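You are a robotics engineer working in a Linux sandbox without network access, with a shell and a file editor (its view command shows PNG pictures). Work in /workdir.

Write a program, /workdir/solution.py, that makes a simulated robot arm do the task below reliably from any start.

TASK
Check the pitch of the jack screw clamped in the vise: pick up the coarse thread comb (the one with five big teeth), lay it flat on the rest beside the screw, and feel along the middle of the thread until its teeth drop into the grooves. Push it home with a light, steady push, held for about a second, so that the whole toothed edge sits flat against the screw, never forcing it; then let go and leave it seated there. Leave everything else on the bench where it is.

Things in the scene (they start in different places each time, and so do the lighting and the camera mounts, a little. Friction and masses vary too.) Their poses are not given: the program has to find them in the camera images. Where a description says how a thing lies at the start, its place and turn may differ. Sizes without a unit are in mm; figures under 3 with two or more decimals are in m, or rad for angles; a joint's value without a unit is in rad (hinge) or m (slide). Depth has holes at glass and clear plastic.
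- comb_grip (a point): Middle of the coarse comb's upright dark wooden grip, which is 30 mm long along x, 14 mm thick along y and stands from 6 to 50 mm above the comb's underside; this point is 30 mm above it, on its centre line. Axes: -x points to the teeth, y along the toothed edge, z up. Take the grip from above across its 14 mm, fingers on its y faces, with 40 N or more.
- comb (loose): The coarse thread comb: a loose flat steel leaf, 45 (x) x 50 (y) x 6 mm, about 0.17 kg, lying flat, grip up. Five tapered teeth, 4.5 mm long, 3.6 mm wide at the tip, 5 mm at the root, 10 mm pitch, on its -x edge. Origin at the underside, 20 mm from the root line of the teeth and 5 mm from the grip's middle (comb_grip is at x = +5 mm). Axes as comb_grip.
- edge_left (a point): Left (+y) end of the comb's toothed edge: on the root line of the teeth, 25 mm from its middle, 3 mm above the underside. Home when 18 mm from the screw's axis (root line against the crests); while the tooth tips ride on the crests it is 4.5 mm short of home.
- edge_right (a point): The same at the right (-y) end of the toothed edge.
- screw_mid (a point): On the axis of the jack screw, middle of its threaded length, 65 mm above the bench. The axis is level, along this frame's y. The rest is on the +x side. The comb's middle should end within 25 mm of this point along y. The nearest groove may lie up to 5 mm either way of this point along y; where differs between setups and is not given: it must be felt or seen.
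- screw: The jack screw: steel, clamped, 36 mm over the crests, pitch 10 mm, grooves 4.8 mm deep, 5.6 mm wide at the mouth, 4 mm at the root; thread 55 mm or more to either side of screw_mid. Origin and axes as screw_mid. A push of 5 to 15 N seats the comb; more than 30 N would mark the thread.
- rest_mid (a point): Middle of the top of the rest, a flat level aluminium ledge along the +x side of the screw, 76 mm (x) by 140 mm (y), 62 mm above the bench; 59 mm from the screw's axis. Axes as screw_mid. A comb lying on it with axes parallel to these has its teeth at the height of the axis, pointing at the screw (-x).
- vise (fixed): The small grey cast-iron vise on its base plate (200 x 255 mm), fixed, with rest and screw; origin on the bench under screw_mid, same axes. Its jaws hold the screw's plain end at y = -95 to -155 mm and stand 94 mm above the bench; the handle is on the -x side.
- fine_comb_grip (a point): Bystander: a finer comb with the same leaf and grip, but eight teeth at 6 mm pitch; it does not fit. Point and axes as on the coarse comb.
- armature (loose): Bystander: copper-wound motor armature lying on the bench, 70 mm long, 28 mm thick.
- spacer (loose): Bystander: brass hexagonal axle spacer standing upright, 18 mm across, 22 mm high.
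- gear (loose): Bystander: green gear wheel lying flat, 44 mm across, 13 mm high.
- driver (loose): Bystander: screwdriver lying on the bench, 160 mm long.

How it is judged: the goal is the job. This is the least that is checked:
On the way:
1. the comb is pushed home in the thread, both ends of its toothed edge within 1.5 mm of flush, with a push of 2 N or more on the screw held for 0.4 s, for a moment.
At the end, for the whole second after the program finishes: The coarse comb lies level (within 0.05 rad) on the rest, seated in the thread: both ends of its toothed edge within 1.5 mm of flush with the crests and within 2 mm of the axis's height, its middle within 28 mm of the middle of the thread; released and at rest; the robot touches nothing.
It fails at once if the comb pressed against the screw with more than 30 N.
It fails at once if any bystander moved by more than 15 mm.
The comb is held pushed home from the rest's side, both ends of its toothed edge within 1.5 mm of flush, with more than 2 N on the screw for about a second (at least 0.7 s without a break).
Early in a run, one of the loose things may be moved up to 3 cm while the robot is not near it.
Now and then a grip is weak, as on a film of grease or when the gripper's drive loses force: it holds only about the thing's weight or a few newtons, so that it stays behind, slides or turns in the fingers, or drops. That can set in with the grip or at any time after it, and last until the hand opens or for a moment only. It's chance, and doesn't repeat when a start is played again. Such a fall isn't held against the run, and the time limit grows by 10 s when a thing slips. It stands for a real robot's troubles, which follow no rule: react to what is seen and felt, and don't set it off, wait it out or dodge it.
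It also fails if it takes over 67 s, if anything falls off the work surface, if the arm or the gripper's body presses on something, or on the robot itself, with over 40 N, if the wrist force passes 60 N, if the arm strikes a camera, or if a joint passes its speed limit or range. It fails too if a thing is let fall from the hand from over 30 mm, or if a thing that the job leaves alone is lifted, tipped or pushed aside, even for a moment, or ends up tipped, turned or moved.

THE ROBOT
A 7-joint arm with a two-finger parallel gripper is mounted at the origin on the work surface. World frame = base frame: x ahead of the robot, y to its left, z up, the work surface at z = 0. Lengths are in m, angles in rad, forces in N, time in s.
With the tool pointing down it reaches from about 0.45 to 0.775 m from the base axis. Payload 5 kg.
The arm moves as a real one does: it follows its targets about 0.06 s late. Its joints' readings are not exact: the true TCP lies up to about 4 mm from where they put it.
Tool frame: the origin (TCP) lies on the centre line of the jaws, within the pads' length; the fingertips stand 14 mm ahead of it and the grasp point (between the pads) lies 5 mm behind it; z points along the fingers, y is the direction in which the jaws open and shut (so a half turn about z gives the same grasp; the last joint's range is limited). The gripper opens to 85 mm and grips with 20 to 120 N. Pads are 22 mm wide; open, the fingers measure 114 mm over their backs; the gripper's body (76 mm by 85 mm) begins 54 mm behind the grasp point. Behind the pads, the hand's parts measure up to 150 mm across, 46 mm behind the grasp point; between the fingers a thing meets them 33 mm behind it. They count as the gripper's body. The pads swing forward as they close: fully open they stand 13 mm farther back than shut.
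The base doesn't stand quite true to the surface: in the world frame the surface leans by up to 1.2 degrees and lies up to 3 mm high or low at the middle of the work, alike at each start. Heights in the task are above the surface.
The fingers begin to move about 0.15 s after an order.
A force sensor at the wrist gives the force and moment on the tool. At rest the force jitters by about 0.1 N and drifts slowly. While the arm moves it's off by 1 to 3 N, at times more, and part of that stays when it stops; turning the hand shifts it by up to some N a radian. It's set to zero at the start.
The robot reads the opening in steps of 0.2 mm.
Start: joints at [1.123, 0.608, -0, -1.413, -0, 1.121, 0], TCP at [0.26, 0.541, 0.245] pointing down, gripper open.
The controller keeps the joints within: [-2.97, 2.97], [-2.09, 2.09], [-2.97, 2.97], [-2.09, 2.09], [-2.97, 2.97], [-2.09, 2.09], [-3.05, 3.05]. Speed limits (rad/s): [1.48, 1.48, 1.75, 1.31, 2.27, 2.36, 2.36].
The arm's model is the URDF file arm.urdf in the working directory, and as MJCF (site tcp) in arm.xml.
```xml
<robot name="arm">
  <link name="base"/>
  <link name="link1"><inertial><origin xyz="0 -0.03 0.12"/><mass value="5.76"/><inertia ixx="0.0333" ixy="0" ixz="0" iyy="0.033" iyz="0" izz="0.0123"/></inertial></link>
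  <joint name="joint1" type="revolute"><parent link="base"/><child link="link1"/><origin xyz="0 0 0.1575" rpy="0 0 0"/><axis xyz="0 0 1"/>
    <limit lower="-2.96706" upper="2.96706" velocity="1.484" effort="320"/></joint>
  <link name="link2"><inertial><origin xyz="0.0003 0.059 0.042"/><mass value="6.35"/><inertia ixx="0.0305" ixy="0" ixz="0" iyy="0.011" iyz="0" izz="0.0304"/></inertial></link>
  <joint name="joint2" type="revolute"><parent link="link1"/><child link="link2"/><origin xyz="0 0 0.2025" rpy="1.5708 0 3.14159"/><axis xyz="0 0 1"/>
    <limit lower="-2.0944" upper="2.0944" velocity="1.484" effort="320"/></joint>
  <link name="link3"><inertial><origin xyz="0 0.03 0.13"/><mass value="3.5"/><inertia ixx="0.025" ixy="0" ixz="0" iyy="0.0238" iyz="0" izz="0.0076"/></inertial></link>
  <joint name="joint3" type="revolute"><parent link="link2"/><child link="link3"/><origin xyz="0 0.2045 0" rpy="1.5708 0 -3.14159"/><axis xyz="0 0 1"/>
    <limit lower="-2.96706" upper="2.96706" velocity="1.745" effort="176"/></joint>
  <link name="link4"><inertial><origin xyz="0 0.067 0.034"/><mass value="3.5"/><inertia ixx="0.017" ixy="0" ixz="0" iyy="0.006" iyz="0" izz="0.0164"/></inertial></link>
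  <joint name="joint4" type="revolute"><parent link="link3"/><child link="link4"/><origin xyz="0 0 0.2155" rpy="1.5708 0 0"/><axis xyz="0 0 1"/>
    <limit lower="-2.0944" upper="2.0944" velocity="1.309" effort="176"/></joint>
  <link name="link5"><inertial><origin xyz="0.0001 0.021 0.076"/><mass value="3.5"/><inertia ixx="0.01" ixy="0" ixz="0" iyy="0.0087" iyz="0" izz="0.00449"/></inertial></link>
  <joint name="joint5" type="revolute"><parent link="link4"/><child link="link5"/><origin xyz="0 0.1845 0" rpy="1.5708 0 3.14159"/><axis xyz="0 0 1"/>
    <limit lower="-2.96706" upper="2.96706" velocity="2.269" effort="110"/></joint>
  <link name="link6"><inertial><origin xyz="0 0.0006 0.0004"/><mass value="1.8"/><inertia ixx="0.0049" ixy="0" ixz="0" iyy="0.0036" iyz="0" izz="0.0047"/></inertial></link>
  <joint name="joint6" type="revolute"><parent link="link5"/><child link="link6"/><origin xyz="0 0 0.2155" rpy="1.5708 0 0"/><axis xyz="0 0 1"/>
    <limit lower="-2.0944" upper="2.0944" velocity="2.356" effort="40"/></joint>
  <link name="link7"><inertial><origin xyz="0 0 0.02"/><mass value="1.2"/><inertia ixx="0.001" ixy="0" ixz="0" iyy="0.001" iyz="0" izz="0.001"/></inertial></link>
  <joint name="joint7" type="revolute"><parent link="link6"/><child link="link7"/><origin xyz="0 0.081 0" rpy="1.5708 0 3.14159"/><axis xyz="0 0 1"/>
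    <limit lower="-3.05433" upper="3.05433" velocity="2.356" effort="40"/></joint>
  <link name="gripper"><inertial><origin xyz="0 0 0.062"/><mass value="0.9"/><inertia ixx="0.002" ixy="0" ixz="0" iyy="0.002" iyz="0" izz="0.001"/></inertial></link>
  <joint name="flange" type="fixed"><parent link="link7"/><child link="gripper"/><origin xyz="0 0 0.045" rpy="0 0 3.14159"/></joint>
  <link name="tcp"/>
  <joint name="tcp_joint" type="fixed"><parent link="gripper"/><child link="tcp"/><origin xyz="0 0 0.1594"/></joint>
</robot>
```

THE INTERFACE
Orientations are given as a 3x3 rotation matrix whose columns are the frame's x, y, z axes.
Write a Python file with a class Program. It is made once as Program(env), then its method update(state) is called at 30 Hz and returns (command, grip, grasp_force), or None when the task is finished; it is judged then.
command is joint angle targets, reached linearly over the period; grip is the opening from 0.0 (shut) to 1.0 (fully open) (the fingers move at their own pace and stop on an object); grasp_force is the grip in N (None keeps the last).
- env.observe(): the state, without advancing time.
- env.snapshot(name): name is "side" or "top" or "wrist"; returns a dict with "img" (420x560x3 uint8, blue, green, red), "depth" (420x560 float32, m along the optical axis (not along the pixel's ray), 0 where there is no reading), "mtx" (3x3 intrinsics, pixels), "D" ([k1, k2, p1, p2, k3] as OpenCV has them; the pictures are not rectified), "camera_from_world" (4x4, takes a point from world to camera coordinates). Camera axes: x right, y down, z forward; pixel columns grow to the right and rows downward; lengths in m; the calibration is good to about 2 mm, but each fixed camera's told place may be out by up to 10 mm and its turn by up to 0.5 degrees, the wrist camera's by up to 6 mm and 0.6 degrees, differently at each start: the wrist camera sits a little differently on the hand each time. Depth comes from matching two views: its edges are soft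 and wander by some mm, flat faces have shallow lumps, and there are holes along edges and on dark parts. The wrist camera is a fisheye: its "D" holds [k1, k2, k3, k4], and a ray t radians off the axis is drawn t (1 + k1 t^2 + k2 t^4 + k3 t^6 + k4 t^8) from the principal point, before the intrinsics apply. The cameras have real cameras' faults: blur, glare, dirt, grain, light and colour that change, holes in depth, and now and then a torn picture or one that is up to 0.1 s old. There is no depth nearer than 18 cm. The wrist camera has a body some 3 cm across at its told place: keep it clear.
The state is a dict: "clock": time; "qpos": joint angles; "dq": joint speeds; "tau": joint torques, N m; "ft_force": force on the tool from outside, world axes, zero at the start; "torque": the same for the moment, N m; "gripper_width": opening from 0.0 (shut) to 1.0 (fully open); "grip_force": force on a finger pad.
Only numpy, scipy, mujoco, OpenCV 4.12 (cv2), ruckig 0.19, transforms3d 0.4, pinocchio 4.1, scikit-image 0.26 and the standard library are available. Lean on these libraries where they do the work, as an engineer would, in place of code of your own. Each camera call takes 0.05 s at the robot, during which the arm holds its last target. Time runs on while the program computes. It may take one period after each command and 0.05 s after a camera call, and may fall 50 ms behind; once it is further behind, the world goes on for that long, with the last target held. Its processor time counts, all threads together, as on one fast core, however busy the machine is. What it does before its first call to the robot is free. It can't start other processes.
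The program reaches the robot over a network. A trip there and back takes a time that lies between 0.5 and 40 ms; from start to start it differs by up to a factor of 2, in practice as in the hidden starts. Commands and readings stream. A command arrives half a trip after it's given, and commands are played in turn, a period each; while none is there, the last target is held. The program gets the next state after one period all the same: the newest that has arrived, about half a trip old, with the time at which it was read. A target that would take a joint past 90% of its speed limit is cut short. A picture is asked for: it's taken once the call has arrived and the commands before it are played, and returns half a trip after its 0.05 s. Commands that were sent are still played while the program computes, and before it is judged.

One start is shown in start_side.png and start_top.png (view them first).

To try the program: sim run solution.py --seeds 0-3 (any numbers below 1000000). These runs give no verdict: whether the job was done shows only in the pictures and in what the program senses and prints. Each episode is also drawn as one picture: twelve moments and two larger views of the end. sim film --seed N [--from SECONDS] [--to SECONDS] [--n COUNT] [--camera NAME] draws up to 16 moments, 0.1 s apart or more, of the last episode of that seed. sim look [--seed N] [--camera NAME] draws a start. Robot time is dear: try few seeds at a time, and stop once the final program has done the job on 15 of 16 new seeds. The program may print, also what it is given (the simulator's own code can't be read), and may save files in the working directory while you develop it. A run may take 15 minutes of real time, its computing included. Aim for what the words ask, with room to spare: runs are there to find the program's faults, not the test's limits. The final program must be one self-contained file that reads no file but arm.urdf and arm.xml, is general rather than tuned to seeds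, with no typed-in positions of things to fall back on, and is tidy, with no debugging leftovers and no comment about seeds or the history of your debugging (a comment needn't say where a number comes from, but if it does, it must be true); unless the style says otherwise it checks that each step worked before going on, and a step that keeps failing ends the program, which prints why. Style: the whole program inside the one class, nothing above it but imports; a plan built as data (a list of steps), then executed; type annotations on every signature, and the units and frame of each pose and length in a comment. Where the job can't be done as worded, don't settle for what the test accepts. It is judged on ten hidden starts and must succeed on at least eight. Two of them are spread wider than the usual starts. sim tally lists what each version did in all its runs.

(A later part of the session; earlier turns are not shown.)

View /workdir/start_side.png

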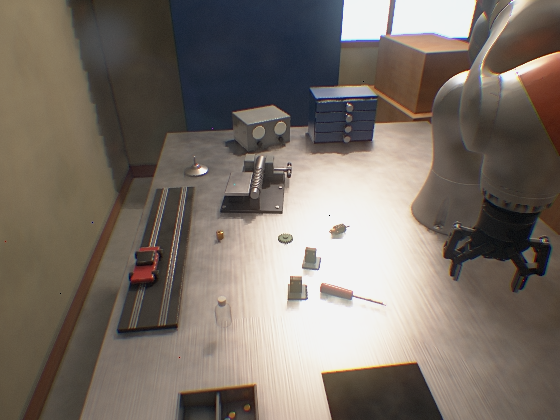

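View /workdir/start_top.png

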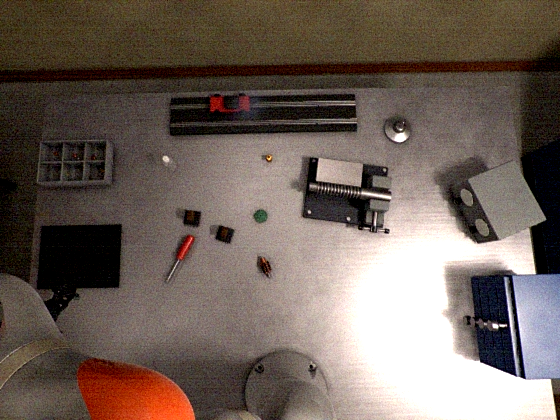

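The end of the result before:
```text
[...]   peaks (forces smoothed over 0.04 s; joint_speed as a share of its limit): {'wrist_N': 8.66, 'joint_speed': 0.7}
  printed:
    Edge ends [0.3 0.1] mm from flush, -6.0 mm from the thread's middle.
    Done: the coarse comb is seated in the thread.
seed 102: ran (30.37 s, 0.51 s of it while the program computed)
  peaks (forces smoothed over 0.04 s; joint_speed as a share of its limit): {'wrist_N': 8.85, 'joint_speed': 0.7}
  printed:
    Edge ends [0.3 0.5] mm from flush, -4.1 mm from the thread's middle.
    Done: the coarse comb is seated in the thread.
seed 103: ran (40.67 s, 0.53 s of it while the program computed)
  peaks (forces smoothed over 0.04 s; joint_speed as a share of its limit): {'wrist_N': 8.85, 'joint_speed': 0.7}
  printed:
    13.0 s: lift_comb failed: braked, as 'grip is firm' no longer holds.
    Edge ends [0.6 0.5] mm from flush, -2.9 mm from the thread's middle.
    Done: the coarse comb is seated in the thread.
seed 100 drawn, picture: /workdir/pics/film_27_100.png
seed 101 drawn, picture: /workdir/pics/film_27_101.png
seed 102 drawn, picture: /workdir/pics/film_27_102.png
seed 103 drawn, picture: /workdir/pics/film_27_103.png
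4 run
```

```bash
cd /workdir; sim run solution.py --seeds 104-107; sim run solution.py --seeds 108-111
```

View /workdir/pics/film_27_103.png

```text
seed 104: ran (41.3 s, 0.53 s of it while the program computed)
  peaks (forces smoothed over 0.04 s; joint_speed as a share of its limit): {'wrist_N': 8.77, 'joint_speed': 0.7}
  printed:
    10.6 s: close_hand failed: the grip has gone weak.
    18.0 s: carry_to_rest failed: braked, as 'grip is firm' no longer holds.
    Edge ends [0.4 0.6] mm from flush, -5.7 mm from the thread's middle.
    Done: the coarse comb is seated in the thread.
seed 105: ran (35.19 s, 0.53 s of it while the program computed)
  peaks (forces smoothed over 0.04 s; joint_speed as a share of its limit): {'wrist_N': 8.75, 'joint_speed': 0.7}
  printed:
    11.9 s: close_hand failed: the grip has gone weak.
    Edge ends [0.7 0.5] mm from flush, -5.7 mm from the thread's middle.
    Done: the coarse comb is seated in the thread.
seed 106: ran (34.93 s, 0.52 s of it while the program computed)
  peaks (forces smoothed over 0.04 s; joint_speed as a share of its limit): {'wrist_N': 8.79, 'joint_speed': 0.7}
  printed:
    Edge ends [0.5 0.4] mm from flush, -2.2 mm from the thread's middle.
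    Done: the coarse comb is seated in the thread.
seed 107: ran (33.21 s, 0.52 s of it while the program computed)
  peaks (forces smoothed over 0.04 s; joint_speed as a share of its limit): {'wrist_N': 9.43, 'joint_speed': 0.7}
  printed:
    Edge ends [0.3 0.3] mm from flush, -5.4 mm from the thread's middle.
    Done: the coarse comb is seated in the thread.
seed 104 drawn, picture: /workdir/pics/film_31_104.png
seed 105 drawn, picture: /workdir/pics/film_31_105.png
seed 106 drawn, picture: /workdir/pics/film_31_106.png
seed 107 drawn, picture: /workdir/pics/film_31_107.png
4 run
seed 108: ran (28.01 s, 0.53 s of it while the program computed)
  peaks (forces smoothed over 0.04 s; joint_speed as a share of its limit): {'wrist_N': 8.65, 'joint_speed': 0.7}
  printed:
    Edge ends [0.2 0.1] mm from flush, -6.0 mm from the thread's middle.
    Done: the coarse comb is seated in the thread.
seed 109: ran (32.14 s, 0.51 s of it while the program computed)
  peaks (forces smoothed over 0.04 s; joint_speed as a share of its limit): {'wrist_N': 8.81, 'joint_speed': 0.7}
  printed:
    Edge ends [0.3 0.6] mm from flush, -4.7 mm from the thread's middle.
    Done: the coarse comb is seated in the thread.
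seed 110: ran (31.2 s, 0.5 s of it while the program computed)
  peaks (forces smoothed over 0.04 s; joint_speed as a share of its limit): {'wrist_N': 8.84, 'joint_speed': 0.7}
  printed:
    Edge ends [0.6 0.7] mm from flush, -6.0 mm from the thread's middle.
    Done: the coarse comb is seated in the thread.
seed 111: ran (37.6 s, 0.52 s of it while the program computed)
  peaks (forces smoothed over 0.04 s; joint_speed as a share of its limit): {'wrist_N': 8.84, 'joint_speed': 0.7}
  printed:
    Edge ends [0.2 0.4] mm from flush, -3.4 mm from the thread's middle.
    Done: the coarse comb is seated in the thread.
seed 108 drawn, picture: /workdir/pics/film_35_108.png
seed 109 drawn, picture: /workdir/pics/film_35_109.png
seed 110 drawn, picture: /workdir/pics/film_35_110.png
seed 111 drawn, picture: /workdir/pics/film_35_111.png
4 run
```

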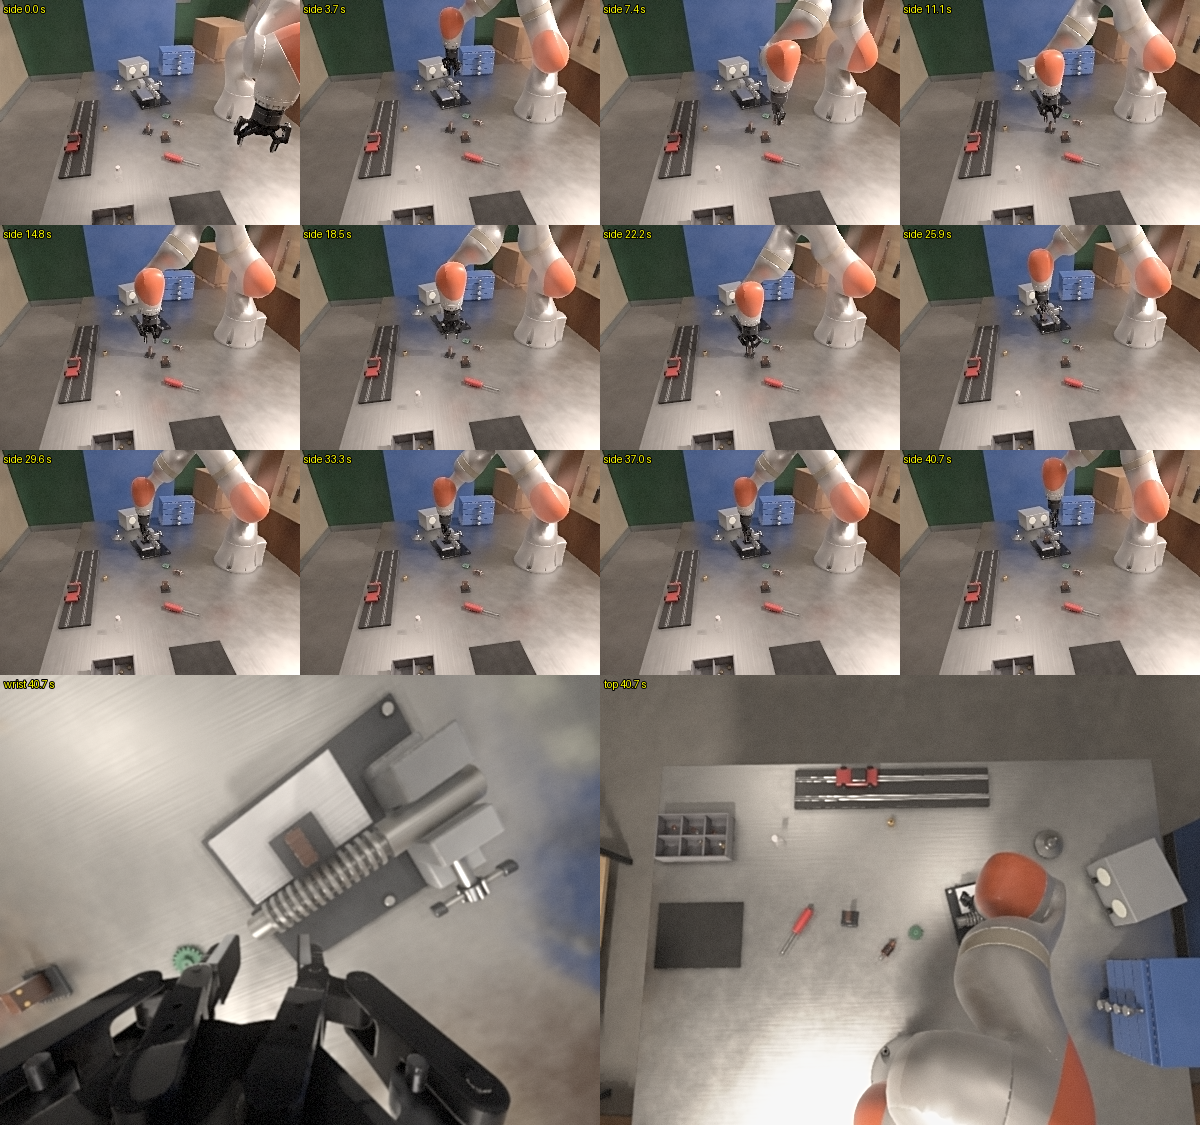

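```bash
cd /workdir; sim run solution.py --seeds 112-115; sim film --seed 104 --from 15 --to 23 --n 12 --camera wrist; python3 - <<'E'
import cv2,glob,numpy as np
F=[cv2.imread(glob.glob(f'pics/film_*_{s}.png')[0]) for s in range(100,116)]
a=[cv2.resize(f[735:935,190:410],None,fx=2,fy=2,interpolation=cv2.INTER_CUBIC) for f in F]
cv2.imwrite('m0.png',np.vstack([np.hstack(a[i:i+4]) for i in range(0,16,4)]))
a=[cv2.resize(np.hstack([f[80:190,85:215],f[530:640,985:1115]]),None,fx=2,fy=2,interpolation=cv2.INTER_CUBIC) for f in F]
cv2.imwrite('m1.png',np.vstack([np.hstack(a[i:i+4]) for i in range(0,16,4)]))
E
cp pics/part_*_104.png m2.png; sim tally
```

View /workdir/m0.png

View /workdir/m1.png

View /workdir/m2.png

```text
seed 112: ran (34.69 s, 0.52 s of it while the program computed)
  peaks (forces smoothed over 0.04 s; joint_speed as a share of its limit): {'wrist_N': 8.8, 'joint_speed': 0.7}
  printed:
    Edge ends [0.2 0.2] mm from flush, -7.0 mm from the thread's middle.
    Done: the coarse comb is seated in the thread.
seed 113: ran (29.72 s, 0.53 s of it while the program computed)
  peaks (forces smoothed over 0.04 s; joint_speed as a share of its limit): {'wrist_N': 8.83, 'joint_speed': 0.7}
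  printed:
    Edge ends [0.5 0.4] mm from flush, -5.2 mm from the thread's middle.
    Done: the coarse comb is seated in the thread.
seed 114: ran (28.6 s, 0.51 s of it while the program computed)
  peaks (forces smoothed over 0.04 s; joint_speed as a share of its limit): {'wrist_N': 8.74, 'joint_speed': 0.7}
  printed:
    Edge ends [0.6 0.2] mm from flush, -4.2 mm from the thread's middle.
    Done: the coarse comb is seated in the thread.
seed 115: ran (33.18 s, 0.56 s of it while the program computed)
  peaks (forces smoothed over 0.04 s; joint_speed as a share of its limit): {'wrist_N': 11.67, 'joint_speed': 0.7}
  printed:
    Edge ends [0.3 0.2] mm from flush, 2.3 mm from the thread's middle.
    Done: the coarse comb is seated in the thread.
seed 112 drawn, picture: /workdir/pics/film_39_112.png
seed 113 drawn, picture: /workdir/pics/film_39_113.png
seed 114 drawn, picture: /workdir/pics/film_39_114.png
seed 115 drawn, picture: /workdir/pics/film_39_115.png
4 run
picture: /workdir/pics/part_2_104.png
version 1, cap0.py: 4 runs, on seeds 0-3; peak wrist force 0 N, highest fall 0 mm, largest shift of a thing to be left alone 0 mm
version 2, cap1.py: 3 runs, on seeds 1-3; peak wrist force 9 N, highest fall 0 mm, largest shift of a thing to be left alone 0 mm
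version 3, dev.py: 1 runs, on seeds 3; peak wrist force 39 N, highest fall 0 mm, largest shift of a thing to be left alone 0 mm
version 4, dev.py: 1 runs, on seeds 3; peak wrist force 9 N, highest fall 0 mm, largest shift of a thing to be left alone 0 mm
version 5, dev.py: 3 runs, on seeds 0-2; peak wrist force 10 N, highest fall 0 mm, largest shift of a thing to be left alone 0 mm
version 6, dev.py: 4 runs, on seeds 0-1,4-5; peak wrist force 9 N, highest fall 0 mm, largest shift of a thing to be left alone 0 mm
version 7, dev.py: 2 runs, on seeds 6-7; peak wrist force 14 N, highest fall 84 mm, largest shift of a thing to be left alone 0 mm
version 8, dev.py: 4 runs, on seeds 8-11; peak wrist force 9 N, highest fall 31 mm, largest shift of a thing to be left alone 7 mm
version 9, solution.py as it stands: 17 runs, on seeds 11,100-115; peak wrist force 12 N, highest fall 0 mm, largest shift of a thing to be left alone 2 mm
```

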